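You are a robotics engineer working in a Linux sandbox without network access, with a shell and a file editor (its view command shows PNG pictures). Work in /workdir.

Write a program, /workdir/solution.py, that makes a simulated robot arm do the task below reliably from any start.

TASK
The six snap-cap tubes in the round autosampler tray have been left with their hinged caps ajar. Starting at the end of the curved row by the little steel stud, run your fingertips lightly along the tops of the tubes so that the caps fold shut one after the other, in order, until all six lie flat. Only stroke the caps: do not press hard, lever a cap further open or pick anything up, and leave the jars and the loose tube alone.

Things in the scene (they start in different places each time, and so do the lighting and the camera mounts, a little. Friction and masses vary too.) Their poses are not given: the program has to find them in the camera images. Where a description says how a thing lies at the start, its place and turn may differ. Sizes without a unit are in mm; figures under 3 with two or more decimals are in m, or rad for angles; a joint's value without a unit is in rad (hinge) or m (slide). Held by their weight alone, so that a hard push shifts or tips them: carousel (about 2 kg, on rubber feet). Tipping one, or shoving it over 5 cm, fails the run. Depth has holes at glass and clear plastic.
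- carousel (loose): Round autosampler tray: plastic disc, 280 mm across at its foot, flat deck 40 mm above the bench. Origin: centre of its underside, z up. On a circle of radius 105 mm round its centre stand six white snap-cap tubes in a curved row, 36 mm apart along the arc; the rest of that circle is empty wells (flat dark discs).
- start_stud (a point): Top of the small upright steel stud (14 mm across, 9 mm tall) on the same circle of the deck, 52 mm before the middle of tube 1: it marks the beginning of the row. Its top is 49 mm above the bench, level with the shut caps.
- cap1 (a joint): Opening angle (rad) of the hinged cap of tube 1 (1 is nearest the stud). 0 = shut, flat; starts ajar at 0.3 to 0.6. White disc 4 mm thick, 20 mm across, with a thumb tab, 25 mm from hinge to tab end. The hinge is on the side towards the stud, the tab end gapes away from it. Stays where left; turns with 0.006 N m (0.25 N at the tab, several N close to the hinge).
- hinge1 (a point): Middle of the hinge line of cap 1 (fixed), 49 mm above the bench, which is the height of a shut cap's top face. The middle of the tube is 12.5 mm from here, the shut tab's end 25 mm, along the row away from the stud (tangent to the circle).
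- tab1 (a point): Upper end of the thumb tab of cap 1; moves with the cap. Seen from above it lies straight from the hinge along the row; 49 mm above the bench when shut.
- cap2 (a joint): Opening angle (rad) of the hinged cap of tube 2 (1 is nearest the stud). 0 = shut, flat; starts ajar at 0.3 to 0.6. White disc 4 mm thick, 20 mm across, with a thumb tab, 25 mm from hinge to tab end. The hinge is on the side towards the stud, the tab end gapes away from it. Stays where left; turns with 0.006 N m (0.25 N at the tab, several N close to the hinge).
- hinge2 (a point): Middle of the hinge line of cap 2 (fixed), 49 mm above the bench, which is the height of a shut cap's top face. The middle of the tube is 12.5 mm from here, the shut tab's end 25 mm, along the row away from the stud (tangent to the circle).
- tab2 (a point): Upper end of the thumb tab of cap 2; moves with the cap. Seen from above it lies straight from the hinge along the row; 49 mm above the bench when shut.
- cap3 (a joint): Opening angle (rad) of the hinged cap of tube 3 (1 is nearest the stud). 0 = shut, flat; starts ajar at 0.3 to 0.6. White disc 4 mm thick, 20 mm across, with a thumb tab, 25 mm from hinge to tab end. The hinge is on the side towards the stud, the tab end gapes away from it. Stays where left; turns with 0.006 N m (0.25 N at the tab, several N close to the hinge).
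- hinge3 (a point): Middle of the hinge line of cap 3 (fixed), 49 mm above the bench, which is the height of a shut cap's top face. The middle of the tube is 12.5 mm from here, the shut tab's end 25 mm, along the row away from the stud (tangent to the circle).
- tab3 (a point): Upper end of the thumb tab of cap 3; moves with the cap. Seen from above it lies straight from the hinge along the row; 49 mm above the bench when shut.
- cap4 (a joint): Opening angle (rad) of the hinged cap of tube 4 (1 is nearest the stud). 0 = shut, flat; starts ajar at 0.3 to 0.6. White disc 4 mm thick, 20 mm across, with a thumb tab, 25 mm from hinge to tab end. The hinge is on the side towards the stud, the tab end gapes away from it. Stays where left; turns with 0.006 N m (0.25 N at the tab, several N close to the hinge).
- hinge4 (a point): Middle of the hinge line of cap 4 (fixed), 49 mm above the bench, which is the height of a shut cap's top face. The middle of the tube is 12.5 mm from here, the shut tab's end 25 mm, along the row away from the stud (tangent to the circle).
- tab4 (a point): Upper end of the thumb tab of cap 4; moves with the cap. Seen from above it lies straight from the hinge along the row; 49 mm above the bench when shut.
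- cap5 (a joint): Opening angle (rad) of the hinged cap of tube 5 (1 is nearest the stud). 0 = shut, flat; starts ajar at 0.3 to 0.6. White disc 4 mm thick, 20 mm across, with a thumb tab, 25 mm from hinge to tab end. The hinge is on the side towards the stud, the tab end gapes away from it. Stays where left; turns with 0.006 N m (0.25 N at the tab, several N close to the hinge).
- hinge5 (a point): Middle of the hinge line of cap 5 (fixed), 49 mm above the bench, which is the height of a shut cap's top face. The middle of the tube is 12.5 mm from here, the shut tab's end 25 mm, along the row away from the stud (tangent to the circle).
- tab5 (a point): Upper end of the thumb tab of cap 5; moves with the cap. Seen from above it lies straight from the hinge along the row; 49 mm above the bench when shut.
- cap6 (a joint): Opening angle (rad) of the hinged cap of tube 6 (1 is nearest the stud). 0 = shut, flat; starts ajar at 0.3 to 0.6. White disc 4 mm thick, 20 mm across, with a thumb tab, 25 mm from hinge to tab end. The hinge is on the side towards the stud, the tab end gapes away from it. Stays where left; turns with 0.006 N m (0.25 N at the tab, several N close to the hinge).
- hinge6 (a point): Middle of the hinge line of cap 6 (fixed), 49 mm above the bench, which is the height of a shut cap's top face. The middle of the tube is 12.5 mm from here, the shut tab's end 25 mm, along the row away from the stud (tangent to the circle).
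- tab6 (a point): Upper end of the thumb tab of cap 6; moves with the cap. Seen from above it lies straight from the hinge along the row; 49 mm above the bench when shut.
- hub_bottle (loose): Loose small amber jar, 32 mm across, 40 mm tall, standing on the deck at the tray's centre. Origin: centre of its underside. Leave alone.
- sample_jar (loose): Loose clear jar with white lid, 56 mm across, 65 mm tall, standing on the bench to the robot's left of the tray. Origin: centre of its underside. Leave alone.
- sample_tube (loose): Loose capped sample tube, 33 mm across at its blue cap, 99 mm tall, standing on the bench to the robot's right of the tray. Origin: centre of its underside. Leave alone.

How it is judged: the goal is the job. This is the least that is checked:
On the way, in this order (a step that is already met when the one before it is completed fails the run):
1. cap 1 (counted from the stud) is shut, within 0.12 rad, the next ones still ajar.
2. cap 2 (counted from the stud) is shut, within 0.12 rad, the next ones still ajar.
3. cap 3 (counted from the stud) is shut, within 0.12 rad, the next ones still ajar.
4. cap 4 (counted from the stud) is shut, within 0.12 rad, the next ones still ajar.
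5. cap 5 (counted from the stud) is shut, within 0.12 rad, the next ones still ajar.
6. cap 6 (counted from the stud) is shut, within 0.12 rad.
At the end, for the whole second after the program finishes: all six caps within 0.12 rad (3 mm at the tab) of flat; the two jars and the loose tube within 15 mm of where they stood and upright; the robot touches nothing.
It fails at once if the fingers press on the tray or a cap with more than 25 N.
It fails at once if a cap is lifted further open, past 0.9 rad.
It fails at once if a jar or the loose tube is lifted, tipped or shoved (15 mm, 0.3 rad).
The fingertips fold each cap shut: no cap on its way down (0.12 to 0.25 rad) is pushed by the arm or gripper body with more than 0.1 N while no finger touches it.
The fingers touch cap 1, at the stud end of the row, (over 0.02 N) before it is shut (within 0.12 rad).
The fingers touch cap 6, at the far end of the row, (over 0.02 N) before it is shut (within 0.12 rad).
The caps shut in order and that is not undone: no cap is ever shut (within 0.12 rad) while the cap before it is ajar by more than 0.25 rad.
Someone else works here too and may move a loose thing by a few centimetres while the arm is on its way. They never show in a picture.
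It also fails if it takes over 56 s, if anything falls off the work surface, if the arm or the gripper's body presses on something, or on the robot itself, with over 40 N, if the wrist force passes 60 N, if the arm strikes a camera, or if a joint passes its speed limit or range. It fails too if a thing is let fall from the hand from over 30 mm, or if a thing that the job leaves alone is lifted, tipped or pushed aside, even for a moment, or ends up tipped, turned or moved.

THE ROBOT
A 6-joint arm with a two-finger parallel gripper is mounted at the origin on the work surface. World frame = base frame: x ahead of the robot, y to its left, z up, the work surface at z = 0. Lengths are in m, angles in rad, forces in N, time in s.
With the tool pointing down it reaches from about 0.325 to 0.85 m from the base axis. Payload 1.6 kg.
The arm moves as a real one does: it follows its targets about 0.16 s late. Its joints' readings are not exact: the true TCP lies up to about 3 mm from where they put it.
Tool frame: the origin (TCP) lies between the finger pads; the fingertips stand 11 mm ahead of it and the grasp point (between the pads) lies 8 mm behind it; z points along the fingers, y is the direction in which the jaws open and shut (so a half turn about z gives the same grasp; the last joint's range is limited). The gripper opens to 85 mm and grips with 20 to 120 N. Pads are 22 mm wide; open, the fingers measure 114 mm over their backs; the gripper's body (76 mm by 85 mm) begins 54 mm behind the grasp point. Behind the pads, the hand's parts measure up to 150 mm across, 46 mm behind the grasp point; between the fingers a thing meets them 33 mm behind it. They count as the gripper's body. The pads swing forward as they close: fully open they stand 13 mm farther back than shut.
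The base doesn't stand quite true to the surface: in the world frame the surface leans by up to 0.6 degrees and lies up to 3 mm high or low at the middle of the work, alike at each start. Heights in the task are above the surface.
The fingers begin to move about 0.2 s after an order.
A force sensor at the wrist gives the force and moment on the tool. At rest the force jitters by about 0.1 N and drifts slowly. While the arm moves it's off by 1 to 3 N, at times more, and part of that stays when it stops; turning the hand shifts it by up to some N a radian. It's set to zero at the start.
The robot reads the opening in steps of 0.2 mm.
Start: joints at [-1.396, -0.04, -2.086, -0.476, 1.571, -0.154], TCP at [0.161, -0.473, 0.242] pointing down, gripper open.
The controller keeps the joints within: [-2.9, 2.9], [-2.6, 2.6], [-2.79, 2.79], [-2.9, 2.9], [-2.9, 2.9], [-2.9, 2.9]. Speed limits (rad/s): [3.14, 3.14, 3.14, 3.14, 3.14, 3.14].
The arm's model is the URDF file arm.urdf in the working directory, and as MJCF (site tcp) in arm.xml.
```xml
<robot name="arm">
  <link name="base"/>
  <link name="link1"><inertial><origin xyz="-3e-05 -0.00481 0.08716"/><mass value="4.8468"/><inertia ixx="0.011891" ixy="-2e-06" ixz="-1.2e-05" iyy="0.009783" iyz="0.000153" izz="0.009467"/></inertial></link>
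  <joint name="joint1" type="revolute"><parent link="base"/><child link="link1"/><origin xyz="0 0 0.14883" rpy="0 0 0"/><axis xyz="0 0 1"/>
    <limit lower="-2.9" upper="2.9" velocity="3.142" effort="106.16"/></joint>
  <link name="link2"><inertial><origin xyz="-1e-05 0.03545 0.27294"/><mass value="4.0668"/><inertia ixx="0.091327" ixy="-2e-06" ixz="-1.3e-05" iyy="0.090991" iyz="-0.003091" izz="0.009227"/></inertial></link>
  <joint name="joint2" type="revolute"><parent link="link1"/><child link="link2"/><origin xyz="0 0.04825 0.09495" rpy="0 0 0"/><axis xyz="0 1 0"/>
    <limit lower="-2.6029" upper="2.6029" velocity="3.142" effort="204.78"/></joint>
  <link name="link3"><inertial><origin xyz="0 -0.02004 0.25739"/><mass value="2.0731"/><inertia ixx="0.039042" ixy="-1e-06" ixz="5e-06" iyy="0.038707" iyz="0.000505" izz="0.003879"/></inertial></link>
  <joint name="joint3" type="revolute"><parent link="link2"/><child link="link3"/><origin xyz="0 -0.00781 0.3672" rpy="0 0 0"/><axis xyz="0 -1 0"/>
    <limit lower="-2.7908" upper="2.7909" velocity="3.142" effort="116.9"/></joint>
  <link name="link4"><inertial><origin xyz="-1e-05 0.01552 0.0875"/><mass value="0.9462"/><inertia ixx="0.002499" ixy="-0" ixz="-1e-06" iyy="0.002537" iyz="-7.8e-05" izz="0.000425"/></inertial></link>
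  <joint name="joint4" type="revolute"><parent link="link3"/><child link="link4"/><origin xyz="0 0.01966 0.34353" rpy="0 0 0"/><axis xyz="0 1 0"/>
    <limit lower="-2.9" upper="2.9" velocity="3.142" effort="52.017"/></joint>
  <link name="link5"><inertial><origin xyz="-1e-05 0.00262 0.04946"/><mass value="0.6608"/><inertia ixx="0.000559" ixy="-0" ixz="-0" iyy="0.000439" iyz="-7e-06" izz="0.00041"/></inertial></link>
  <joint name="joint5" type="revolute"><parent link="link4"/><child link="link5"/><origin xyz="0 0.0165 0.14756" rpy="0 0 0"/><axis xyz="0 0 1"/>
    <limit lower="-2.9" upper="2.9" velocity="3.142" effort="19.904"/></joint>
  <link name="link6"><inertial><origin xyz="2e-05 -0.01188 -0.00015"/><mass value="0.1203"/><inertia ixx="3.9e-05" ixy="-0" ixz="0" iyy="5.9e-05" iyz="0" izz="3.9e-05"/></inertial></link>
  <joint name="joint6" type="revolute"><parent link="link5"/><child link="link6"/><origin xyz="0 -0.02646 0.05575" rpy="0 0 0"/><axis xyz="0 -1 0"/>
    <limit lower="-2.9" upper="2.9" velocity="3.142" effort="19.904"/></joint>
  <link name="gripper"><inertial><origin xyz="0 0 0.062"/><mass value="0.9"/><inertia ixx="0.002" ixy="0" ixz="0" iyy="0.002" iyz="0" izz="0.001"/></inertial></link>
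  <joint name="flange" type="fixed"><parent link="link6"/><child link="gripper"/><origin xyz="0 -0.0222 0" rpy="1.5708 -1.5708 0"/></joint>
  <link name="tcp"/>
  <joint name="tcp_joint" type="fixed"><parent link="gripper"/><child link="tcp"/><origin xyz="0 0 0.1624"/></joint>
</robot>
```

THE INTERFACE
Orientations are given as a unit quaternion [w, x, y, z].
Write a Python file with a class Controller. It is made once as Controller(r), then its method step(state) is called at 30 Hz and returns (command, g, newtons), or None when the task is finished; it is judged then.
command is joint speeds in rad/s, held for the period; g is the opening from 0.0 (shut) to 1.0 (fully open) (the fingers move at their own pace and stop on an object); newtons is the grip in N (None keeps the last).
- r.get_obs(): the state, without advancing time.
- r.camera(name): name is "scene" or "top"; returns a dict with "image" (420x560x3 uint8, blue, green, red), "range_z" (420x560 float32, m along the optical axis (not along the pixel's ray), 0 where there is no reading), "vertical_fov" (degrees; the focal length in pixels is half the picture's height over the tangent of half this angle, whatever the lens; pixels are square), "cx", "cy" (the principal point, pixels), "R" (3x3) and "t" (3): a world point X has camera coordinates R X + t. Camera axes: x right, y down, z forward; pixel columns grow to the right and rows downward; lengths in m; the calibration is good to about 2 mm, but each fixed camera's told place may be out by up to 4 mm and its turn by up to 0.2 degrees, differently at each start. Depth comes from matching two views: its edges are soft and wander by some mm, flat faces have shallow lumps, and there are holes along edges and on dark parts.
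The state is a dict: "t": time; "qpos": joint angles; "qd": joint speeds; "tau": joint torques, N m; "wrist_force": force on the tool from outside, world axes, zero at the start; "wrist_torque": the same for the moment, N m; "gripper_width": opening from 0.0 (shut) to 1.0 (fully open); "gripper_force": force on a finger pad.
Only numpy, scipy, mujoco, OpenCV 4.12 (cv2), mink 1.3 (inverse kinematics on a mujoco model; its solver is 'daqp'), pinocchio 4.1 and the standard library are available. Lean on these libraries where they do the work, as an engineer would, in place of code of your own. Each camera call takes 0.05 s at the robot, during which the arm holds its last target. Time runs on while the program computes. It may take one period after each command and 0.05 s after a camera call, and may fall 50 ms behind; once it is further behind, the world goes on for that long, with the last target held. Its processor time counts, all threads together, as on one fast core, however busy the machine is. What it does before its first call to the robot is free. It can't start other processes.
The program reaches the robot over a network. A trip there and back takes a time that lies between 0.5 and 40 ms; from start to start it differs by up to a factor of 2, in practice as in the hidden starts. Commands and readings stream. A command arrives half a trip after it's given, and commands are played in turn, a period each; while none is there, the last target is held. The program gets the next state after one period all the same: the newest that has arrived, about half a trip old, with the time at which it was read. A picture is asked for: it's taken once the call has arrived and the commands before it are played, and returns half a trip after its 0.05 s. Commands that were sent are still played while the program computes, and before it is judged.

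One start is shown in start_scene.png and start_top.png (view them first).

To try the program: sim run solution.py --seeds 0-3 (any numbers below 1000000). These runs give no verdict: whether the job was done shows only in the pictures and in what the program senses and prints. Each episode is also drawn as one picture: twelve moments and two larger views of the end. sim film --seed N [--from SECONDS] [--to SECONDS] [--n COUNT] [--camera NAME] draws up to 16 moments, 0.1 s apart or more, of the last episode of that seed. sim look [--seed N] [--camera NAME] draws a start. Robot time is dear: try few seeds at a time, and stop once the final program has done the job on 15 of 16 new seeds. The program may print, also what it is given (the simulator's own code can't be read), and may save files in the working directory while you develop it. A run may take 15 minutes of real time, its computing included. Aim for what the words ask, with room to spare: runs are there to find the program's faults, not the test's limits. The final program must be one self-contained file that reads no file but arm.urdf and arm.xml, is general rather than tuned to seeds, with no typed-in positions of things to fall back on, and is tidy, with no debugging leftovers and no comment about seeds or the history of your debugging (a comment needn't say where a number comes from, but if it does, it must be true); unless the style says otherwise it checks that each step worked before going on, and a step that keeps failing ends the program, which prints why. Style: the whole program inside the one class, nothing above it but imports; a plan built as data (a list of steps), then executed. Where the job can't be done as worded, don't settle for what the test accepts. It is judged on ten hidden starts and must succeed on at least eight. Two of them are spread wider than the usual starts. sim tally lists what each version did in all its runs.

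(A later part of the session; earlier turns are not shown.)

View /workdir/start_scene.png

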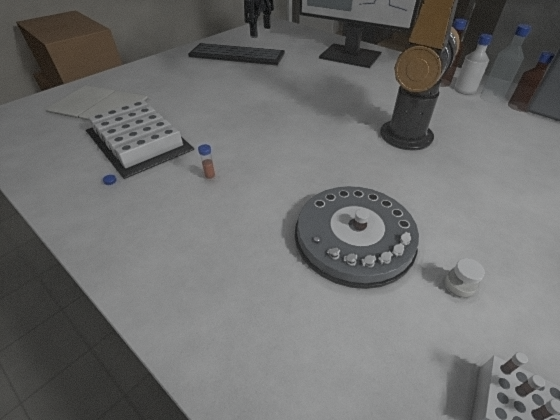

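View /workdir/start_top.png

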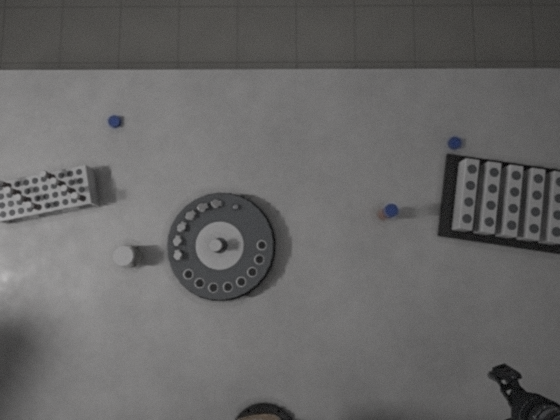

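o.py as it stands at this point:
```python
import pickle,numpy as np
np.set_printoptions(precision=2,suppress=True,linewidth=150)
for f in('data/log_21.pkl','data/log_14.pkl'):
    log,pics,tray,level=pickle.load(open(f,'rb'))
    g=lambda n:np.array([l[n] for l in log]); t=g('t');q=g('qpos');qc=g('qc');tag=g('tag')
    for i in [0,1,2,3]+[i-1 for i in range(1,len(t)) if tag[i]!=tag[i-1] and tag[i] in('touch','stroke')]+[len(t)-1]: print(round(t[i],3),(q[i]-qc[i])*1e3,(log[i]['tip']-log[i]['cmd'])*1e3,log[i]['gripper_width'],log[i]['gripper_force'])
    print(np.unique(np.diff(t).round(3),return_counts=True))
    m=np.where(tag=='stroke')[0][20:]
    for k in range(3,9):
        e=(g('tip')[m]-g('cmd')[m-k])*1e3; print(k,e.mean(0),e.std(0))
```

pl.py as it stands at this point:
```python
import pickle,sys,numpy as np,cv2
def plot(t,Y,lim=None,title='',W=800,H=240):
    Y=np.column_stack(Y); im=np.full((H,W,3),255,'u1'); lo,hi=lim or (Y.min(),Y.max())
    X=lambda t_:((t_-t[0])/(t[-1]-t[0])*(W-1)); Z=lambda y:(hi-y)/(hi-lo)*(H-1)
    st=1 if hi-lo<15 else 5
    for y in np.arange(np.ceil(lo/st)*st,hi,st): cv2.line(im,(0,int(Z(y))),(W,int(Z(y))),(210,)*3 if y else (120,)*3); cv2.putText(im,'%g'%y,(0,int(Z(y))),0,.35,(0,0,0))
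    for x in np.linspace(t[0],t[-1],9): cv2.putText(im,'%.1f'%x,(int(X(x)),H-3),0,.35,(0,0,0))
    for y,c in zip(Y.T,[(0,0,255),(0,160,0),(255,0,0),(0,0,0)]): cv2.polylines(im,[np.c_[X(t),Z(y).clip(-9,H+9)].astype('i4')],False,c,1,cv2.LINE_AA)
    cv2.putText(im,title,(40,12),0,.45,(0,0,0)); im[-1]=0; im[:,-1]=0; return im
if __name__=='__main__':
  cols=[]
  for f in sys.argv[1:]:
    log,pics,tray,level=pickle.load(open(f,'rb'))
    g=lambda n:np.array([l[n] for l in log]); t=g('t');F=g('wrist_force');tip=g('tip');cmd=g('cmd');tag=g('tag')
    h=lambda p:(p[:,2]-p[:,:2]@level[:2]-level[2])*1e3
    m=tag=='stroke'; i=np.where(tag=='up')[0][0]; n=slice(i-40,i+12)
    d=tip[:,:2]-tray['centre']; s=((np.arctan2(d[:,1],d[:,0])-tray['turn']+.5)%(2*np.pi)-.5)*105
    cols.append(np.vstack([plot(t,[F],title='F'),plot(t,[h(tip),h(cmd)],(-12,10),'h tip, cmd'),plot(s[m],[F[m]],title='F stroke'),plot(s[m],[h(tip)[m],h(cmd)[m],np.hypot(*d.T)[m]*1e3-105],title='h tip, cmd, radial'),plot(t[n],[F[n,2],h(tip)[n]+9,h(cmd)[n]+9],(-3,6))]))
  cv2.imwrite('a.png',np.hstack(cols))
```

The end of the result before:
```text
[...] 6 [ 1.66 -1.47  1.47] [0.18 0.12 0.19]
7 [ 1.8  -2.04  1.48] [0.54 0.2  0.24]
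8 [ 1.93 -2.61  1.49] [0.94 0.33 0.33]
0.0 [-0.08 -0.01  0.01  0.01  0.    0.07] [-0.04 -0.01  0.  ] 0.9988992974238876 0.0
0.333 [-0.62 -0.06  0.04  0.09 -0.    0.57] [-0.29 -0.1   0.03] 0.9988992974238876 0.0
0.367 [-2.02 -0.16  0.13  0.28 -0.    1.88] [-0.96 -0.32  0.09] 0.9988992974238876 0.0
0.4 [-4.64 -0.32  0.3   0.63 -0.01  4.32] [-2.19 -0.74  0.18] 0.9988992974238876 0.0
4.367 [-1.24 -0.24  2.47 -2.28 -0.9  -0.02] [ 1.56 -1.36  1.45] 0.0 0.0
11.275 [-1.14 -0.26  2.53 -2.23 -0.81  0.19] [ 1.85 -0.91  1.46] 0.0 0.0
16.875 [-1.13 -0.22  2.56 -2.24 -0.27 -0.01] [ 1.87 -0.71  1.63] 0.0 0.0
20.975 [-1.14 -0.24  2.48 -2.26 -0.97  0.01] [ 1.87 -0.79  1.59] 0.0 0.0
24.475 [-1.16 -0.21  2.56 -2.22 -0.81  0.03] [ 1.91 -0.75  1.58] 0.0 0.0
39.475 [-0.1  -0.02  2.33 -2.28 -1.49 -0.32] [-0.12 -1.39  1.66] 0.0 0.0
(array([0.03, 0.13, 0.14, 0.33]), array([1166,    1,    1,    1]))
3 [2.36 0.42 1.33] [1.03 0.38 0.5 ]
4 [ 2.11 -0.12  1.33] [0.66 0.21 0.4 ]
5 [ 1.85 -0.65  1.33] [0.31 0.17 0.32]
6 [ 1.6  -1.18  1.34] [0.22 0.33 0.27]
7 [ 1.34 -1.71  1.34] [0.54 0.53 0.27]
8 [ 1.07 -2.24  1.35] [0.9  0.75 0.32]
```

```bash
cd /workdir; cat > o.py <<'E'
import pickle,numpy as np,mink,cv2
from base import Controller
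np.set_printoptions(precision=1,suppress=True,linewidth=150)
class R:
    def get_obs(s): return {'qpos':np.array([-1.396, -0.04, -2.086, -0.476, 1.571, -0.154])}
    def camera(s,n): return s.c
Controller.execute=lambda s:None
r=R(); c=Controller(r)
for f in('data/log_21.pkl','data/log_14.pkl'):
    log,pics,tray,level=pickle.load(open(f,'rb'))
    g=lambda n:np.array([l[n] for l in log]); F=g('wrist_force');tag=g('tag'); b=F[0]; J=[]
    for x in F: J.append(np.linalg.norm(x-b)); b=b+.15*(x-b)
    J=np.array(J); print({k:J[tag==k].max().round(1) for k in set(tag)})
    for n in('top','scene'):
        r.c=pics['before'][n][0]; cam=c.picture(n); t=c.align_tray(cam,c.search_tray(cam))
        for k in('before','after'):
          for r.c in pics[k][n]:
            cam=c.picture(n); h=c.plan_view(cam,'height',t,.012)-t['deck']
            print(n,k,np.array([np.nanmean(h[np.linalg.norm(c.grid-.105*c.heading((s+.003)/.105),axis=-1)<.009]) for s in c.TUBES])*1e3)
c.limits=[mink.ConfigurationLimit(c.target.model,min_distance_from_limits=.03)]
c.task.set_orientation_cost(1.)
for z in(.051,.2):
  for x in(.26,.28,.3,.32,.84,.85,.86,.87):
    p=mink.SE3.from_rotation_and_translation(mink.SO3.from_rpy_radians(np.pi,0,0),np.array([x,0,z])); q=c.home.copy(); q[0]=0
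    q=c.solve(p,q,60); print(z,x,q.round(2).tolist(),c.task.compute_error(c.sensed)*1e3)
E
python3 o.py
```

```text
{np.str_('move'): np.float64(3.6), np.str_('touch'): np.float64(1.1), np.str_('stroke'): np.float64(1.6), np.str_('go'): np.float64(4.9), np.str_('up'): np.float64(4.2), np.str_('end'): np.float64(5.4)}
top before [14.2 11.   8.9 10.6  7.7  8.9]
top before [12.1 11.   8.5  7.6  7.8  7.9]
top after [9.2 8.2 5.6 6.3 6.1 6. ]
top after [8.4 7.5 4.9 6.  6.7 5.2]
scene before [14.2 11.4 11.6 10.8  7.6 12.3]
scene before [13.3 11.3 11.6 10.4  8.2 11.7]
scene after [7.7 6.6 3.9 4.1 3.1 9.7]
scene after [7.1 4.4 6.5 3.  4.5 8.5]
{np.str_('move'): np.float64(3.2), np.str_('touch'): np.float64(1.2), np.str_('stroke'): np.float64(1.5), np.str_('go'): np.float64(8.6), np.str_('up'): np.float64(6.0), np.str_('end'): np.float64(5.2)}
top before [ 9.2 11.9  7.3 11.3 11.6 10.2]
top before [ 7.7 11.3  9.1 11.8 12.6 10.3]
top after [6.7 8.1 6.5 8.1 6.5 6.9]
top after [8.6 6.9 4.7 6.9 7.2 7.2]
scene before [12.3 11.8 11.7 11.  12.9 11.9]
scene before [10.1 13.8 11.3 10.4 12.9 12.9]
scene after [6.8 7.6 8.  7.  7.2 8.2]
scene after [7.3 8.3 6.  6.9 5.3 5. ]
0.051 0.26 [-0.23, -0.03, -2.76, -1.14, 1.57, -0.23] [-73.3   0.   30.5  -1.4  21.6   0. ]
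0.051 0.28 [-0.23, 0.08, -2.76, -1.25, 1.57, -0.23] [-59.4   0.   17.5  -0.8  16.1   0. ]
0.051 0.3 [-0.22, 0.14, -2.76, -1.32, 1.57, -0.22] [-42.8   0.    9.6  -0.4  10.9   0. ]
0.051 0.32 [-0.22, 0.19, -2.76, -1.37, 1.57, -0.22] [-25.    0.    4.4  -0.2   6.2  -0. ]
0.051 0.84 [-0.09, 1.09, -0.94, -0.46, 1.57, -0.09] [-0.  0. -0.  0.  0.  0.]
0.051 0.85 [-0.09, 1.12, -0.88, -0.43, 1.57, -0.09] [0. 0. 0. 0. 0. 0.]
0.051 0.86 [-0.09, 1.15, -0.81, -0.39, 1.57, -0.09] [-0. -0.  0.  0.  0.  0.]
0.051 0.87 [-0.09, 1.19, -0.73, -0.35, 1.57, -0.09] [ 0. -0.  0.  0.  0.  0.]
0.2 0.26 [-0.3, -0.93, -2.65, -0.15, 1.57, -0.3] [0. 0. 0. 0. 0. 0.]
0.2 0.28 [-0.28, -0.81, -2.63, -0.25, 1.57, -0.28] [ 0. -0.  0.  0.  0.  0.]
0.2 0.3 [-0.26, -0.7, -2.61, -0.33, 1.57, -0.26] [0. 0. 0. 0. 0. 0.]
0.2 0.32 [-0.24, -0.6, -2.58, -0.4, 1.57, -0.24] [ 0.  0. -0.  0.  0.  0.]
0.2 0.84 [-0.09, 0.93, -0.8, -0.15, 1.57, -0.09] [ 0. -0. -0.  0.  0.  0.]
0.2 0.85 [-0.09, 0.97, -0.72, -0.12, 1.57, -0.09] [ 0. -0.  0.  0.  0.  0.]
0.2 0.86 [-0.09, 1.01, -0.64, -0.08, 1.57, -0.09] [-0. -0.  0.  0.  0.  0.]
0.2 0.87 [-0.09, 1.06, -0.55, -0.04, 1.57, -0.09] [ 0. -0. -0.  0.  0.  0.]
```

```bash
cd /workdir; cat > solution.py <<'E'
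import cv2
import mink
import mujoco
import numpy as np


class Controller:
    """Strokes the six caps of the autosampler tray shut with the closed fingertips.

    The cameras give the tray's place and turn, three light touches give the level of the row,
    and one continuous stroke from the stud folds the caps. A place on the tray is written
    (arc, radius, height): metres along the row from the stud, from the tray's centre, and of
    the fingertips above the top of a shut cap.
    """

    class StepFailed(Exception):
        """A step's check did not hold."""

    # The tray.
    DECK = 0.040
    CAP_TOP = 0.049
    DECK_RADIUS = 0.130
    DISC_RADIUS = 0.060                     # pale disc in the middle of the deck
    ROW_RADIUS = 0.105
    PITCH = 0.036
    TUBES = 0.052 + PITCH * np.arange(6)    # arcs from the stud
    WELLS = 0.286 + PITCH * np.arange(8)
    ROW_END = TUBES[-1] + 0.020

    # Seeing.
    CAMERAS = ("top", "scene")
    HALF_VIEW = 130                         # half width of a plan view, in pixels of 1 mm

    # Moving.
    DT = 1 / 30
    FINGERTIP = 0.011                       # ahead of the TCP
    GRIP = 20.0
    WRIST_TURN = 2.55                       # most the hand turns from the arm's bearing
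    TRAVEL_HEIGHT = 0.120
    HOVER_HEIGHT = 0.030
    TOUCH_SPEED = 0.003
    TOUCH_FORCE = 1.2
    KNOCK_FORCE = 9.0
    STROKE_SPEED = 0.026
    HINGE_HEIGHT = 0.0030                   # the stroke rides over each hinge this high ...
    TAB_HEIGHT = 0.0005                     # ... and dips to this over each cap's outer half
    DIPS = TUBES + 0.005
    FLAT_HEIGHT = 0.0013                    # a dip at least this low leaves a cap flat

    ATTEMPTS = 4
    LAST_RESTART = 36.0                     # s; a later attempt would not end in time

    def __init__(self, r):
        model = mujoco.MjModel.from_xml_path("arm.xml")
        self.target = mink.Configuration(model)
        self.scratch = mink.Configuration(model)
        self.task = mink.FrameTask("tcp", "site", position_cost=1.0, orientation_cost=1.0)
        self.limits = [mink.ConfigurationLimit(model, min_distance_from_limits=0.02)]

        side = np.arange(-self.HALF_VIEW, self.HALF_VIEW + 1) * 1e-3
        self.grid = np.stack(np.meshgrid(side, side), -1)
        self.drawings = {sense: self.draw_tray(sense) for sense in (1, -1)}

        self.robot = r
        self.state = r.get_obs()
        self.target.update(self.state["qpos"])
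        self.home = self.target.q
        self.calm_force = np.zeros(3)       # running mean of the wrist force
        self.views = {}                     # the tray's pose as each camera sees it
        self.tray = None                    # their mean
        self.half_turn = 0.0                # which way round the hand is held
        self.place = None                   # the fingertips' target; None away from the tray
        self.touches = {}                   # points on the level of the shut caps
        self.level = np.array([0.0, 0.0, self.CAP_TOP])     # that plane: z = level @ (x, y, 1)
        self.ajar_heights = None
        self.stroked = False
        self.program = self.execute(self.make_plan())

    def step(self, state):
        self.state = state
        self.calm_force += 0.15 * (state["wrist_force"] - self.calm_force)
        speeds = next(self.program, None)
        return None if speeds is None else (speeds, 0.0, self.GRIP)

    # ------------------------------------------------------------------ the plan

    def make_plan(self):
        """The steps as (name, action, arguments). A touch takes the first of its spots in reach."""
        row, inside, deck = self.ROW_RADIUS, 0.068, self.DECK - self.CAP_TOP
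        return [
            ("find the tray", self.find_tray, {}),
            ("go to the tray", self.approach, {"arc": self.ROW_END}),
            ("touch the deck at the row's far end", self.touch,
             {"spots": [(0.275, row, deck), (0.230, inside, deck)], "doubt": 0.008}),
            ("touch the deck again", self.touch,
             {"spots": [(-0.050, row, deck), (0.120, inside, deck)], "doubt": 0.004}),
            ("touch the stud", self.touch, {"spots": [(0.0, row, 0.0)], "doubt": 0.003}),
            ("stroke the caps", self.stroke, {}),
            ("withdraw", self.withdraw, {}),
            ("inspect the caps", self.inspect, {}),
        ]

    def execute(self, plan):
        """Runs the plan; after a failed step the arm withdraws and the plan starts over."""
        for _ in range(self.ATTEMPTS):
            for name, action, arguments in plan:
                try:
                    yield from action(**arguments)
                except self.StepFailed as reason:
                    failure = f"'{name}' failed: {reason}"
                    print(f"{self.state['t']:.1f} s: {failure}")
                    break
            else:
                print("Done: all six caps are shut.")
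                return
            yield from self.withdraw()
            if self.state["t"] > self.LAST_RESTART:
                break
        print(f"Giving up: {failure}")

    def require(self, condition, reason):
        if not condition:
            raise self.StepFailed(reason)

    # ------------------------------------------------------------------ the steps

    def find_tray(self):
        yield from self.rest(0.1)
        for name in self.CAMERAS:
            cam = self.picture(name)
            self.views[name] = self.align_tray(cam, self.search_tray(cam))
            self.require(self.views[name], f"the {name} camera does not show the tray")
        first, second = self.views.values()
        self.require(first["sense"] == second["sense"] and self.stud_and_centre_gap(first, second) < 0.018,
                     "the cameras disagree about the tray")
        tray = dict(first, centre=(first["centre"] + second["centre"]) / 2)
        if self.tray is not None and self.stud_and_centre_gap(tray, self.tray) > 0.003:
            self.touches.clear()
        self.tray = tray
        xy, angle = self.locate(self.ROW_END / 2, self.ROW_RADIUS)
        self.half_turn = np.pi * np.round((np.arctan2(xy[1], xy[0]) - angle) / np.pi)
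        if not self.stroked:
            self.ajar_heights = self.cap_heights()

    def approach(self, arc):
        self.require(all(self.in_reach((a, self.ROW_RADIUS, 0.0)) for a in (0.0, *self.DIPS)),
                     "the row is out of reach")
        place = np.array([0.0 if len(self.touches) == 3 else arc, self.ROW_RADIUS, self.TRAVEL_HEIGHT])
        yield from self.swing(self.solve_afresh(place))
        self.place = place

    def touch(self, spots, doubt):
        """Feels for the surface at a spot, starting `doubt` above where it is expected."""
        if spots[0] in self.touches:
            return
        spot = next(filter(self.in_reach, spots), None)
        self.require(spot, "the spot is out of reach")
        arc, radius, height = spot
        yield from self.hover(arc, radius)
        yield from self.glide((arc, radius, height + doubt))
        unloaded = yield from self.rest(0.4)
        felt = 0
        while felt < 2:
            self.require(self.place[2] > height - doubt - 0.003, "felt nothing where the surface should be")
            yield self.aim(self.place - (0.0, 0.0, self.TOUCH_SPEED * self.DT))
            felt = felt + 1 if self.state["wrist_force"][2] - unloaded[2] > self.TOUCH_FORCE else 0
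        point = self.fingertips() - (0.0, 0.0, height)
        yield self.aim(self.place + (0.0, 0.0, 0.001))
        yield from self.glide(self.place + (0.0, 0.0, 0.003), guarded=False)
        self.touches[spots[0]] = point
        self.fit_level()

    def fit_level(self):
        """Level through the first touch, then the plane through all three, which must be near level."""
        points = np.array(list(self.touches.values()))
        if len(points) < 3:
            level = np.array([0.0, 0.0, points[-1, 2]])
        else:
            level = np.linalg.lstsq(np.c_[points[:, :2], np.ones(3)], points[:, 2], rcond=None)[0]
        if np.hypot(*level[:2]) > 0.02:
            self.touches.clear()
            raise self.StepFailed("the touches do not fit a level deck with a 9 mm stud")
        self.place[2] += (self.level - level) @ (*self.locate(*self.place[:2])[0], 1.0)
        self.level = level

    def stroke(self):
        start = (0.0, self.ROW_RADIUS, self.HINGE_HEIGHT)
        if self.place[2] > self.HOVER_HEIGHT:
            yield from self.hover(*start[:2])
        yield from self.glide(start)
        yield from self.settle()
        self.stroked = True
        lowest = np.full(len(self.DIPS), np.inf)
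        arc = speed = 0.0
        while arc < self.ROW_END:
            speed = min(self.STROKE_SPEED, speed + 0.1 * self.DT)
            arc += speed * self.DT
            dip = np.cos(np.pi * max(arc - self.DIPS[0], -self.PITCH / 2) / self.PITCH) ** 2
            yield self.aim((arc, self.ROW_RADIUS, self.HINGE_HEIGHT + dip * (self.TAB_HEIGHT - self.HINGE_HEIGHT)))
            self.require_no_knock()
            tip = self.fingertips()
            over = np.linalg.norm(self.locate(self.DIPS, self.ROW_RADIUS)[0] - tip[:2], axis=1) < 0.006
            lowest[over] = np.minimum(lowest[over], tip[2] - self.level @ (*tip[:2], 1.0))
        print("Fingertips passed over the caps at", np.round(lowest * 1e3, 1), "mm")
        self.require(lowest.max() < self.FLAT_HEIGHT, f"passed too high over cap {lowest.argmax() + 1}")

    def withdraw(self):
        """Straight up from the tray and back to the start, out of the cameras' way."""
        if self.place is not None:
            yield from self.glide((*self.place[:2], self.TRAVEL_HEIGHT), guarded=False)
            self.place = None
            yield from self.swing(self.home)

    def inspect(self):
        yield from self.rest(0.3)
        self.require_tray_in_place()
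        drops = self.ajar_heights - self.cap_heights()
        print("The cameras see the caps lower by", np.round(drops * 1e3, 1), "mm")
        self.require(drops.min() > 0.0007, f"cap {drops.argmin() + 1} looks no lower than at the start")

    def hover(self, arc, radius):
        """Moves above a spot, clear of the open caps, and makes sure the tray is still there."""
        if self.place[2] < self.HOVER_HEIGHT:
            yield from self.glide((*self.place[:2], self.HOVER_HEIGHT))
        yield from self.glide((arc, radius, self.HOVER_HEIGHT))
        yield from self.settle()

    def settle(self):
        """Stops, checks the tray, and takes up the offset between the arm's target and its readings."""
        yield from self.rest(0.2)
        self.require_tray_in_place()
        yield from self.rest(0.1)
        self.target.update(self.state["qpos"])

    def require_tray_in_place(self):
        for name in reversed(self.CAMERAS):
            view = self.align_tray(self.picture(name), self.views[name])
            if view and self.stud_and_centre_gap(view, self.views[name]) < 0.0025:
                return
        raise self.StepFailed("the tray is no longer where it was seen")

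    def require_no_knock(self):
        jump = np.linalg.norm(self.state["wrist_force"] - self.calm_force)
        self.require(jump < self.KNOCK_FORCE, f"met an unexpected force of {jump:.0f} N")

    # ------------------------------------------------------------------ seeing

    @staticmethod
    def heading(angle):
        return np.stack([np.cos(angle), np.sin(angle)], -1)

    @staticmethod
    def turned(xy, angle):
        return xy @ np.array([[np.cos(angle), np.sin(angle)], [-np.sin(angle), np.cos(angle)]])

    def stud_and_centre_gap(self, one, other):
        """How far two poses of the tray lie apart, at its centre or at its stud."""
        shift = one["centre"] - other["centre"]
        swing = self.ROW_RADIUS * (self.heading(one["turn"]) - self.heading(other["turn"]))
        return max(np.linalg.norm(shift), np.linalg.norm(shift + swing))

    def draw_tray(self, sense):
        """Plan views of the tray in log brightness, stud on the x axis; sense 1 is anticlockwise."""
        def distances(arcs):
            middles = self.ROW_RADIUS * self.heading(sense * arcs / self.ROW_RADIUS)
            return np.array([np.linalg.norm(self.grid - middle, axis=-1) for middle in middles])

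        def soften(image):
            return cv2.GaussianBlur(image.astype(np.float32), (0, 0), 1.5)

        radius = np.linalg.norm(self.grid, axis=-1)
        well, tube = distances(self.WELLS).min(axis=0), distances(self.TUBES).min(axis=0)
        deck = np.select([radius < self.DISC_RADIUS, well < 0.0095, well < 0.012], [0.6, -0.7, 0.5])
        disc_edge = abs(radius - self.DISC_RADIUS) < 0.011
        return {"deck": soften(deck), "caps": soften(0.6 * (tube < 0.010)), "disc_edge": disc_edge,
                "marks": disc_edge | (well < 0.018), "cap_tops": distances(self.DIPS) < 0.009}

    def picture(self, name):
        """A camera's picture, with layers of log brightness and of world height (NaN in holes)."""
        cam = dict(self.robot.camera(name))
        depth, up = cam["range_z"], cam["R"][:, 2]
        cam["f"] = depth.shape[0] / 2 / np.tan(np.radians(cam["vertical_fov"]) / 2)
        v, u = np.indices(depth.shape)
        slope = ((u - cam["cx"]) * up[0] + (v - cam["cy"]) * up[1]) / cam["f"] + up[2]
        cam["height"] = np.where(depth > 0, depth * slope - cam["t"] @ up, np.nan).astype(np.float32)
        cam["grey"] = np.log(cv2.cvtColor(cam["image"], cv2.COLOR_BGR2GRAY).astype(np.float32) + 5)
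        return cam

    @staticmethod
    def sample(cam, layer, xy, z):
        """A layer of the picture, read at a grid of world points at the height z."""
        p = xy @ cam["R"][:, :2].T + (z * cam["R"][:, 2] + cam["t"])
        pixels = cam["f"] * p[..., :2] / p[..., 2:] + (cam["cx"], cam["cy"])
        return cv2.remap(cam[layer], pixels.astype(np.float32), None, cv2.INTER_LINEAR)

    def plan_view(self, cam, layer, tray, rise=0.0):
        """The tray from above in its own frame, true to scale at `rise` above the deck."""
        return self.sample(cam, layer, tray["centre"] + self.turned(self.grid, tray["turn"]), tray["deck"] + rise)

    def search_tray(self, cam):
        """Rough pose of the tray: from its outline in the depth, its pale disc, then its wells and caps."""
        cell, half = 0.004, 40
        bench = np.stack(np.meshgrid(np.arange(0.1, 1.05, cell), np.arange(-0.55, 0.55, cell)), -1)
        height = self.sample(cam, "height", bench, self.DECK)
        raised = np.select([abs(height - self.DECK) < 0.02, height < 0.02], [1, -1]).astype(np.float32)
        radius = cell * np.hypot(*np.mgrid[-half:half + 1, -half:half + 1])
        outline = np.select([radius < self.DECK_RADIUS, radius < half * cell], [1, -1]).astype(np.float32)
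        column, row = cv2.minMaxLoc(cv2.matchTemplate(raised, outline, cv2.TM_CCORR))[3]
        on_deck = height[row:row + 2 * half + 1, column:column + 2 * half + 1][radius < 0.09]
        tray = {"centre": bench[row + half, column + half], "turn": 0.0, "deck": np.nanmedian(on_deck)}

        slack, deck, edge = 25, self.drawings[1]["deck"], self.drawings[1]["disc_edge"]
        disc = (edge * (deck - deck[edge].mean()))[slack:-slack, slack:-slack]
        match = cv2.matchTemplate(self.plan_view(cam, "grey", tray), disc, cv2.TM_CCORR)
        tray["centre"] = tray["centre"] + (np.array(cv2.minMaxLoc(match)[3]) - slack) * 1e-3

        scores = dict.fromkeys(self.drawings, 0.0)
        for part, rise in (("deck", 0.0), ("caps", 0.014)):
            band = np.tile(self.unroll(self.plan_view(cam, "grey", tray, rise)), (2, 1))[:-1]
            for sense, drawing in self.drawings.items():
                scores[sense] += cv2.matchTemplate(band, self.unroll(drawing[part]), cv2.TM_CCOEFF_NORMED)[:, 0]
        sense = max(scores, key=lambda s: scores[s].max())
        return dict(tray, sense=sense, turn=np.radians(scores[sense].argmax()))

    def unroll(self, view):
        """The circle of tubes and wells in a plan view, as a strip with one row per degree."""
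        half, middle = self.HALF_VIEW, round(self.ROW_RADIUS * 1e3)
        strip = cv2.warpPolar(view, (half, 360), (half, half), half, cv2.INTER_LINEAR | cv2.WARP_FILL_OUTLIERS)
        return strip[:, middle - 7:middle + 8]

    def align_tray(self, cam, tray):
        """The pose refined on the deck's markings that are in view, or None if they do not match."""
        drawing, half = self.drawings[tray["sense"]], self.HALF_VIEW
        hidden = ~(self.plan_view(cam, "height", tray) < tray["deck"] + 0.02)
        hidden = cv2.dilate(cv2.medianBlur(hidden.astype(np.uint8), 9), np.ones((11, 11), np.uint8))
        mask = (drawing["marks"] & (hidden == 0)).astype(np.uint8)
        if mask.sum() < 0.3 * drawing["marks"].sum():
            return None
        try:
            match, warp = cv2.findTransformECC(
                self.plan_view(cam, "grey", tray), drawing["deck"], np.eye(2, 3, dtype=np.float32),
                cv2.MOTION_EUCLIDEAN, (cv2.TERM_CRITERIA_COUNT | cv2.TERM_CRITERIA_EPS, 20, 1e-4), mask, 3)
        except cv2.error:
            return None
        if match < 0.7:
            return None
        warp = cv2.invertAffineTransform(warp)
        shift = (warp @ (half, half, 1) - half) * 1e-3
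        return dict(tray, centre=tray["centre"] + self.turned(shift, tray["turn"]),
                    turn=tray["turn"] + np.arctan2(warp[1, 0], warp[0, 0]))

    def cap_heights(self):
        """Each cap's height above the deck, averaged over a few depth pictures of both cameras."""
        heights = []
        for name in 3 * self.CAMERAS:
            view = self.views[name]
            height = self.plan_view(self.picture(name), "height", view, 0.012) - view["deck"]
            heights.append([np.nanmean(height[top]) for top in self.drawings[view["sense"]]["cap_tops"]])
        return np.nanmean(heights, axis=0)

    # ------------------------------------------------------------------ moving

    def locate(self, arc, radius):
        """World position of a point of the tray, and its direction from the tray's centre."""
        angle = self.tray["turn"] + self.tray["sense"] * arc / self.ROW_RADIUS
        return self.tray["centre"] + radius * self.heading(angle), angle

    def fingertips(self):
        """Where the joint readings put the fingertips."""
        self.scratch.update(self.state["qpos"])
        return self.scratch.get_transform_frame_to_world("tcp", "site").apply(np.array([0.0, 0.0, self.FINGERTIP]))

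    def pose(self, place):
        """Tool pose at a place: pointing down, the pads' width across the row as far as the wrist allows."""
        xy, angle = self.locate(*place[:2])
        bearing = np.arctan2(xy[1], xy[0])
        yaw = bearing + np.clip(angle + self.half_turn - bearing, -self.WRIST_TURN, self.WRIST_TURN)
        z = self.level @ (*xy, 1.0) + place[2] + self.FINGERTIP
        return mink.SE3.from_rotation_and_translation(mink.SO3.from_rpy_radians(np.pi, 0.0, yaw), np.array([*xy, z]))

    def solve(self, pose, start, iterations):
        self.scratch.update(start)
        self.task.set_target(pose)
        for _ in range(iterations):
            change = mink.solve_ik(self.scratch, [self.task], 1.0, "daqp", 1e-9, limits=self.limits)
            self.scratch.integrate_inplace(change / max(1.0, abs(change).max() / 0.3), 1.0)
        return self.scratch.q

    def solve_afresh(self, place):
        """Joints for a place, from the start's posture turned towards it."""
        pose, start = self.pose(place), self.home.copy()
        start[0] = np.arctan2(pose.translation()[1], pose.translation()[0])
        start[5] = np.angle(np.exp(1j * (start[0] - pose.rotation().compute_yaw_radians())))
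        return self.solve(pose, start, 12)

    def in_reach(self, place):
        self.solve_afresh(place)
        return np.linalg.norm(self.task.compute_error(self.scratch)) < 0.001

    def command(self, q):
        """Joint speeds that bring the arm's target to q in one period, within a safe speed."""
        speeds = (q - self.target.q) / self.DT
        speeds /= max(1.0, abs(speeds).max() / 2.4)
        self.target.update(self.target.q + speeds * self.DT)
        return speeds

    def aim(self, place):
        self.place = np.array(place, float)
        return self.command(self.solve(self.pose(place), self.target.q, 2))

    def ease(self, seconds):
        """Shares of the way along a minimum-jerk move, one per period."""
        t = np.linspace(0, 1, int(np.ceil(seconds / self.DT)) + 1)[1:]
        return t ** 3 * (10 - 15 * t + 6 * t ** 2)

    def rest(self, seconds):
        """Holds still; returns the mean of the last few wrist forces."""
        forces = []
        for _ in range(round(seconds / self.DT)):
            yield np.zeros(6)
            forces.append(self.state["wrist_force"])
        return np.mean(forces[-4:], axis=0)

    def swing(self, goal):
        """A move in joint space, high above the bench."""
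        start = self.target.q
        for share in self.ease(0.5 + abs(goal - start).max()):
            yield self.command(start + share * (goal - start))

    def glide(self, place, guarded=True):
        """A move between places on the tray, following its circle."""
        start, way = self.place, place - self.place
        for share in self.ease(0.4 + np.linalg.norm(way) / 0.14):
            yield self.aim(start + share * way)
            if guarded:
                self.require_no_knock()
E
cat > dev_tail.py <<'E'

_C=Controller
class Controller(_C):
    def __init__(s,r):
        s.log=[]; s.pics={}; s.tag='go'; s.jmax={}; super().__init__(r)
    def make_plan(s):
        def wrap(n,a):
            def f(**k):
                s.tag={'stroke the caps':'stroke'}.get(n,n)
                yield from a(**k)
            return f
        return [(n,wrap(n,a),k) for n,a,k in super().make_plan()]
    def picture(s,n):
        c=super().picture(n); s.pics.setdefault(s.tag,{}).setdefault(n,[]).append({k:v for k,v in c.items() if k not in('grey','height')}); return c
    def require_no_knock(s):
        s.jmax[s.tag[:18]]=max(s.jmax.get(s.tag[:18],0),round(float(np.linalg.norm(s.state['wrist_force']-s.calm_force)),1)); super().require_no_knock()
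    def step(s,state):
        o=super().step(state)
        s.log.append(dict(state,tag=s.tag,tip=s.fingertips(),cmd=s.target.get_transform_frame_to_world("tcp","site").translation()-(0,0,.011)))
        if o is None:
            import pickle
            v=list(s.views.values()); n='data/L_%d.pkl'%round(s.tray['turn']*100)
            print(n,s.tray['centre'].round(3),'camdiff',((v[0]['centre']-v[1]['centre'])*1e3).round(1),'level',s.level.round(4),s.jmax,'q6',max(abs(l['qpos'][5]) for l in s.log).round(2),'q3',max(abs(l['qpos'][2]) for l in s.log).round(2))
            pickle.dump((s.log,s.pics,s.tray,s.level),open(n,'wb'))
        return o
E
cat solution.py dev_tail.py > dev.py; sim run dev.py --seeds 2-5
```

```text
seed 2: ran (36.13 s)
  peaks (forces smoothed over 0.04 s; joint_speed as a share of its limit): {'wrist_N': 7.66, 'joint_speed': 0.76}
  printed:
    Fingertips passed over the caps at [0.1 0.5 0.5 0.5 0.4 0.4] mm
    The cameras see the caps lower by [5.9 6.2 3.4 2.9 4.3 4.7] mm
    Done: all six caps are shut.
    data/L_270.pkl [0.644 0.004] camdiff [ 6.9 -0.9] level [0.0074 0.0038 0.0455] {'touch the deck at ': 2.2, 'touch the deck aga': 3.1, 'touch the stud': 2.2, 'stroke': 1.9} q6 2.4 q3 2.17
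seed 3: ran (35.17 s)
  peaks (forces smoothed over 0.04 s; joint_speed as a share of its limit): {'wrist_N': 8.47, 'joint_speed': 0.54}
  printed:
    Fingertips passed over the caps at [0.1 0.3 0.  0.1 0.1 0.1] mm
    The cameras see the caps lower by [3.3 4.2 5.  3.9 4.  6.1] mm
    Done: all six caps are shut.
    data/L_542.pkl [ 0.431 -0.004] camdiff [ 1.  -2.2] level [0.0068 0.0036 0.0458] {'touch the deck at ': 2.1, 'touch the deck aga': 3.2, 'touch the stud': 2.2, 'stroke': 2.5} q6 1.71 q3 2.54
seed 4: ran (34.63 s)
  peaks (forces smoothed over 0.04 s; joint_speed as a share of its limit): {'wrist_N': 6.81, 'joint_speed': 0.77}
  printed:
    Fingertips passed over the caps at [0.8 0.8 0.4 0.8 0.9 0.9] mm
    The cameras see the caps lower by [7.  5.9 4.6 5.  6.1 5.1] mm
    Done: all six caps are shut.
    data/L_200.pkl [ 0.686 -0.034] camdiff [-0.4 -0.7] level [0.0072 0.0035 0.0456] {'touch the deck at ': 2.1, 'touch the deck aga': 3.3, 'touch the stud': 1.9, 'stroke': 1.8} q6 1.79 q3 2.09
seed 5: ran (34.49 s)
  peaks (forces smoothed over 0.04 s; joint_speed as a share of its limit): {'wrist_N': 7.65, 'joint_speed': 0.68}
  printed:
    Fingertips passed over the caps at [0.5 0.4 0.4 0.4 0.4 0.4] mm
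    The cameras see the caps lower by [7.5 5.5 5.6 4.5 5.5 4. ] mm
    Done: all six caps are shut.
    data/L_337.pkl [ 0.622 -0.058] camdiff [-2.3  0.2] level [0.0072 0.0039 0.0456] {'touch the deck at ': 2.2, 'touch the deck aga': 3.5, 'touch the stud': 1.8, 'stroke': 2.4} q6 2.41 q3 2.23
seed 2 drawn, picture: /workdir/pics/film_14_2.png
seed 3 drawn, picture: /workdir/pics/film_14_3.png
seed 4 drawn, picture: /workdir/pics/film_14_4.png
seed 5 drawn, picture: /workdir/pics/film_14_5.png
4 run
```

```bash
cd /workdir; sed -i "s/i=np.where(tag=='up')\[0\]\[0\]/i=np.argmax(F[:,2]*(tag=='touch the stud'))/" pl.py; python3 pl.py data/L_542.pkl data/L_200.pkl; sim film --seed 3 --from 19 --to 30 --n 12
```

View /workdir/a.png

View /workdir/pics/film_14_3.png

```text
picture: /workdir/pics/part_0_3.png
```

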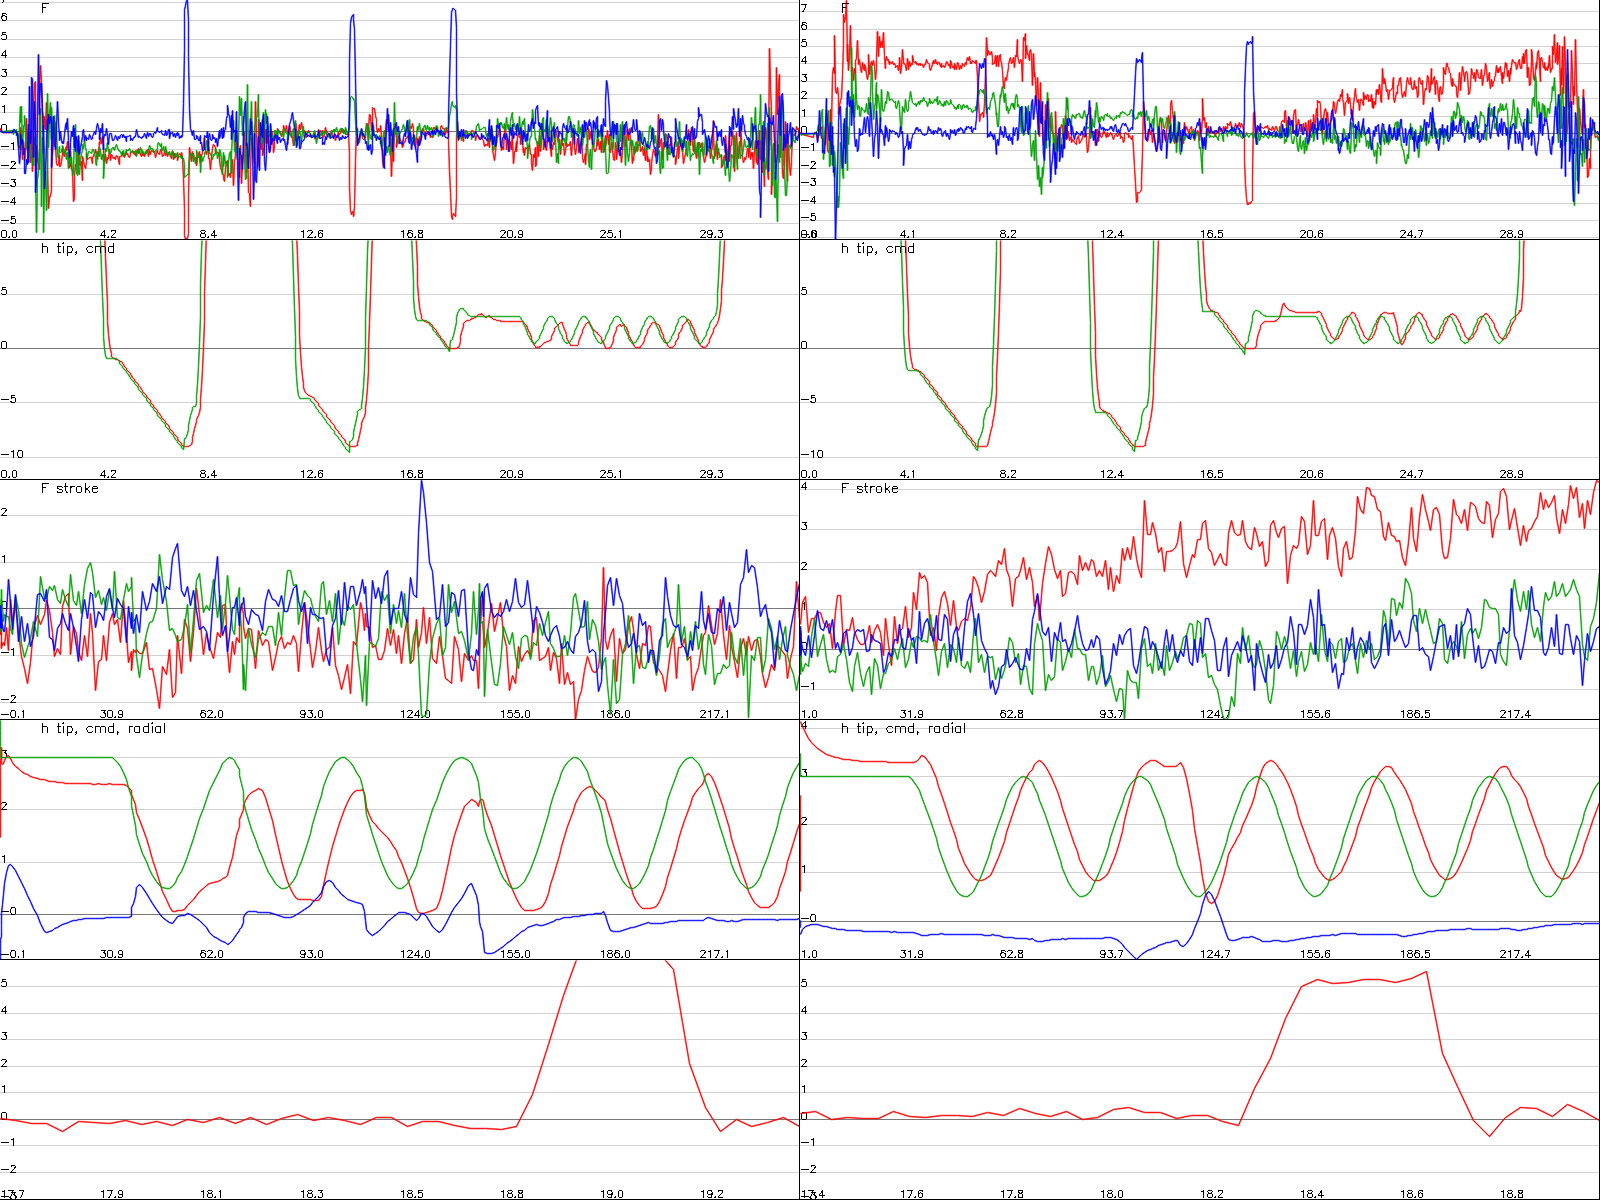

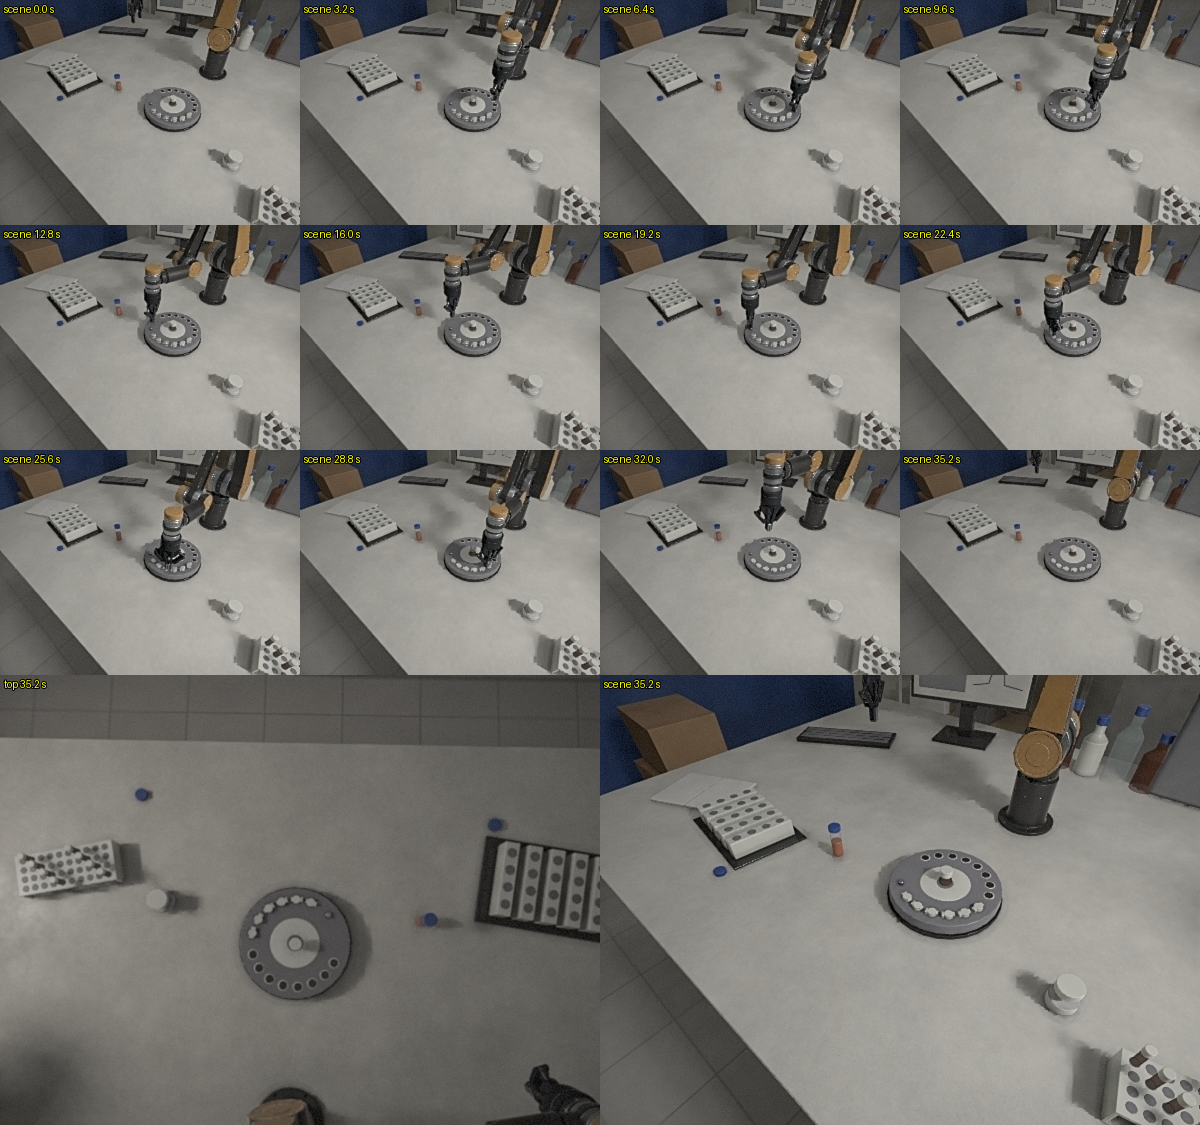

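```bash
cd /workdir; python3 - <<'E'
s=open('solution.py').read()
def rep(a,b):
    global s
    assert s.count(a)==1,a
    s=s.replace(a,b)
rep("import cv2\n","from collections import deque\n\nimport cv2\n")
rep("""    FINGERTIP = 0.011 ""","""    LAG = 6                                 # periods from a command to its reading
    FINGERTIP = 0.011 """)
a=s.index("    def stroke(self):"); b=s.index("    def withdraw(self):")
s=s[:a]+'''    def stroke(self):
        """One pass from the stud to the row's end, the height trimmed to what the joints read."""
        start = (0.0, self.ROW_RADIUS, self.HINGE_HEIGHT)
        if self.place[2] > self.HOVER_HEIGHT:
            yield from self.hover(*start[:2])
        yield from self.glide(start)
        yield from self.settle()
        self.stroked = True
        dips = self.locate(self.DIPS, self.ROW_RADIUS)[0]
        lowest = np.full(len(dips), np.inf)
        wanted = deque([self.HINGE_HEIGHT], maxlen=self.LAG + 1)
        arc = speed = trim = 0.0
        while arc < self.ROW_END:
            speed = min(self.STROKE_SPEED, speed + 0.1 * self.DT)
            arc += speed * self.DT
            dip = np.cos(np.pi * max(arc - self.DIPS[0], -self.PITCH / 2) / self.PITCH) ** 2
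            wanted.append(self.HINGE_HEIGHT + dip * (self.TAB_HEIGHT - self.HINGE_HEIGHT))
            yield self.aim((arc, self.ROW_RADIUS, wanted[-1] + trim))
            self.require_no_knock()
            tip = self.fingertips()
            height = tip[2] - self.level @ (*tip[:2], 1.0)
            trim = np.clip(trim + 0.03 * (wanted[0] - height), -0.001, 0.001)
            over = np.linalg.norm(dips - tip[:2], axis=1) < 0.006
            lowest[over] = np.minimum(lowest[over], height)
        print("Fingertips passed over the caps at", np.round(lowest * 1e3, 1), "mm")
        self.require(lowest.max() < self.FLAT_HEIGHT, f"passed too high over cap {lowest.argmax() + 1}")

'''+s[b:]
a=s.index("        for name in self.CAMERAS:\n            cam = self.picture(name)"); b=s.index("        if self.tray is not None and")
s=s[:a]+'''        self.views = {}
        for name in self.CAMERAS:
            cam = self.picture(name)
            if view := self.align_tray(cam, self.search_tray(cam)):
                self.views[name] = view
        views = list(self.views.values())
        self.require(views, "neither camera shows the tray")
        tray = dict(views[0], centre=np.mean([view["centre"] for view in views], axis=0))
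        self.require(all(view["sense"] == tray["sense"] and self.gap(view, tray) < 0.010 for view in views),
                     "the cameras disagree about the tray")
'''+s[b:]
s=s.replace("stud_and_centre_gap","gap")
rep("""        for name in reversed(self.CAMERAS):
            view = self.align_tray(self.picture(name), self.views[name])
            if view and self.gap(view, self.views[name]) < 0.0025:""","""        for name, before in self.views.items():
            view = self.align_tray(self.picture(name), before)
            if view and self.gap(view, before) < 0.0025:""")
rep('CAMERAS = ("top", "scene")','CAMERAS = ("scene", "top")')
rep("""        for name in 3 * self.CAMERAS:
            view = self.views[name]
""","""        for name, view in 3 * list(self.views.items()):
""")
rep("pictures of both cameras","pictures of each camera")
rep('self.approach, {"arc": self.ROW_END}','self.approach, {}')
rep("""    def approach(self, arc):
""","""    def approach(self):
        \"\"\"Goes high above the row's far end, or above the stud if the level is already known.\"\"\"
""")
rep("0.0 if len(self.touches) == 3 else arc,","0.0 if len(self.touches) == 3 else self.ROW_END,")
rep("Level through the first touch, then the plane through all three, which must be near level.","The plane through the three touches, which must be near level; until then, the last touch's height.")
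open('solution.py','w').write(s)
E
cat > inj_tail.py <<'E'
_D=Controller
class Controller(_D):
    n=0;k=0
    def find_tray(s):
        yield from super().find_tray()
        s.n+=1; s.mode=s.tray['centre'][0]>.6
        if s.n==1 and s.mode:
            for v in [s.tray,*s.views.values()]: v['centre']=v['centre']+(.02,-.025)
    def inspect(s):
        s.k+=1; s.tag='insp%d'%s.k
        yield from super().inspect()
        if s.k==1 and not s.mode:
            s.TAB_HEIGHT=-.0002; s.LAST_RESTART=40
            raise s.StepFailed('injected')
E
cat solution.py dev_tail.py inj_tail.py > inj.py; sim run inj.py --seeds 6; sim run inj.py --seeds 0
```

```text
seed 6: ran (53.12 s)
  peaks (forces smoothed over 0.04 s; joint_speed as a share of its limit): {'wrist_N': 8.57, 'joint_speed': 0.61}
  printed:
    Fingertips passed over the caps at [0.6 0.6 0.6 0.6 0.6 0.2] mm
    The cameras see the caps lower by [3.8 3.1 5.7 4.9 5.1 4.5] mm
    32.9 s: 'inspect the caps' failed: injected
    Fingertips passed over the caps at [0.  0.  0.  0.  0.1 0.5] mm
    The cameras see the caps lower by [2.5 3.6 5.6 5.  4.1 4. ] mm
    Done: all six caps are shut.
    data/L_399.pkl [ 0.583 -0.075] camdiff [4.4 2.8] level [0.0072 0.0037 0.0456] {'touch the deck at ': 2.0, 'touch the deck aga': 2.9, 'touch the stud': 1.9, 'stroke': 2.4} q6 2.39 q3 2.31
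seed 6 drawn, picture: /workdir/pics/film_15_6.png
1 run
seed 0: ran (41.8 s)
  peaks (forces smoothed over 0.04 s; joint_speed as a share of its limit): {'wrist_N': 5.19, 'joint_speed': 0.76}
  printed:
    3.8 s: 'touch the deck at the row's far end' failed: the tray is no longer where it was seen
    Fingertips passed over the caps at [0.6 0.6 0.2 0.6 0.6 0.6] mm
    The cameras see the caps lower by [6.7 5.5 5.7 5.7 3.4 3.8] mm
    Done: all six caps are shut.
    data/L_207.pkl [ 0.682 -0.001] camdiff [-7.4 -1.3] level [0.0071 0.0036 0.0456] {'touch the deck at ': 2.3, 'touch the deck aga': 4.5, 'touch the stud': 2.4, 'stroke': 1.5} q6 1.84 q3 2.09
seed 0 drawn, picture: /workdir/pics/film_16_0.png
1 run
```

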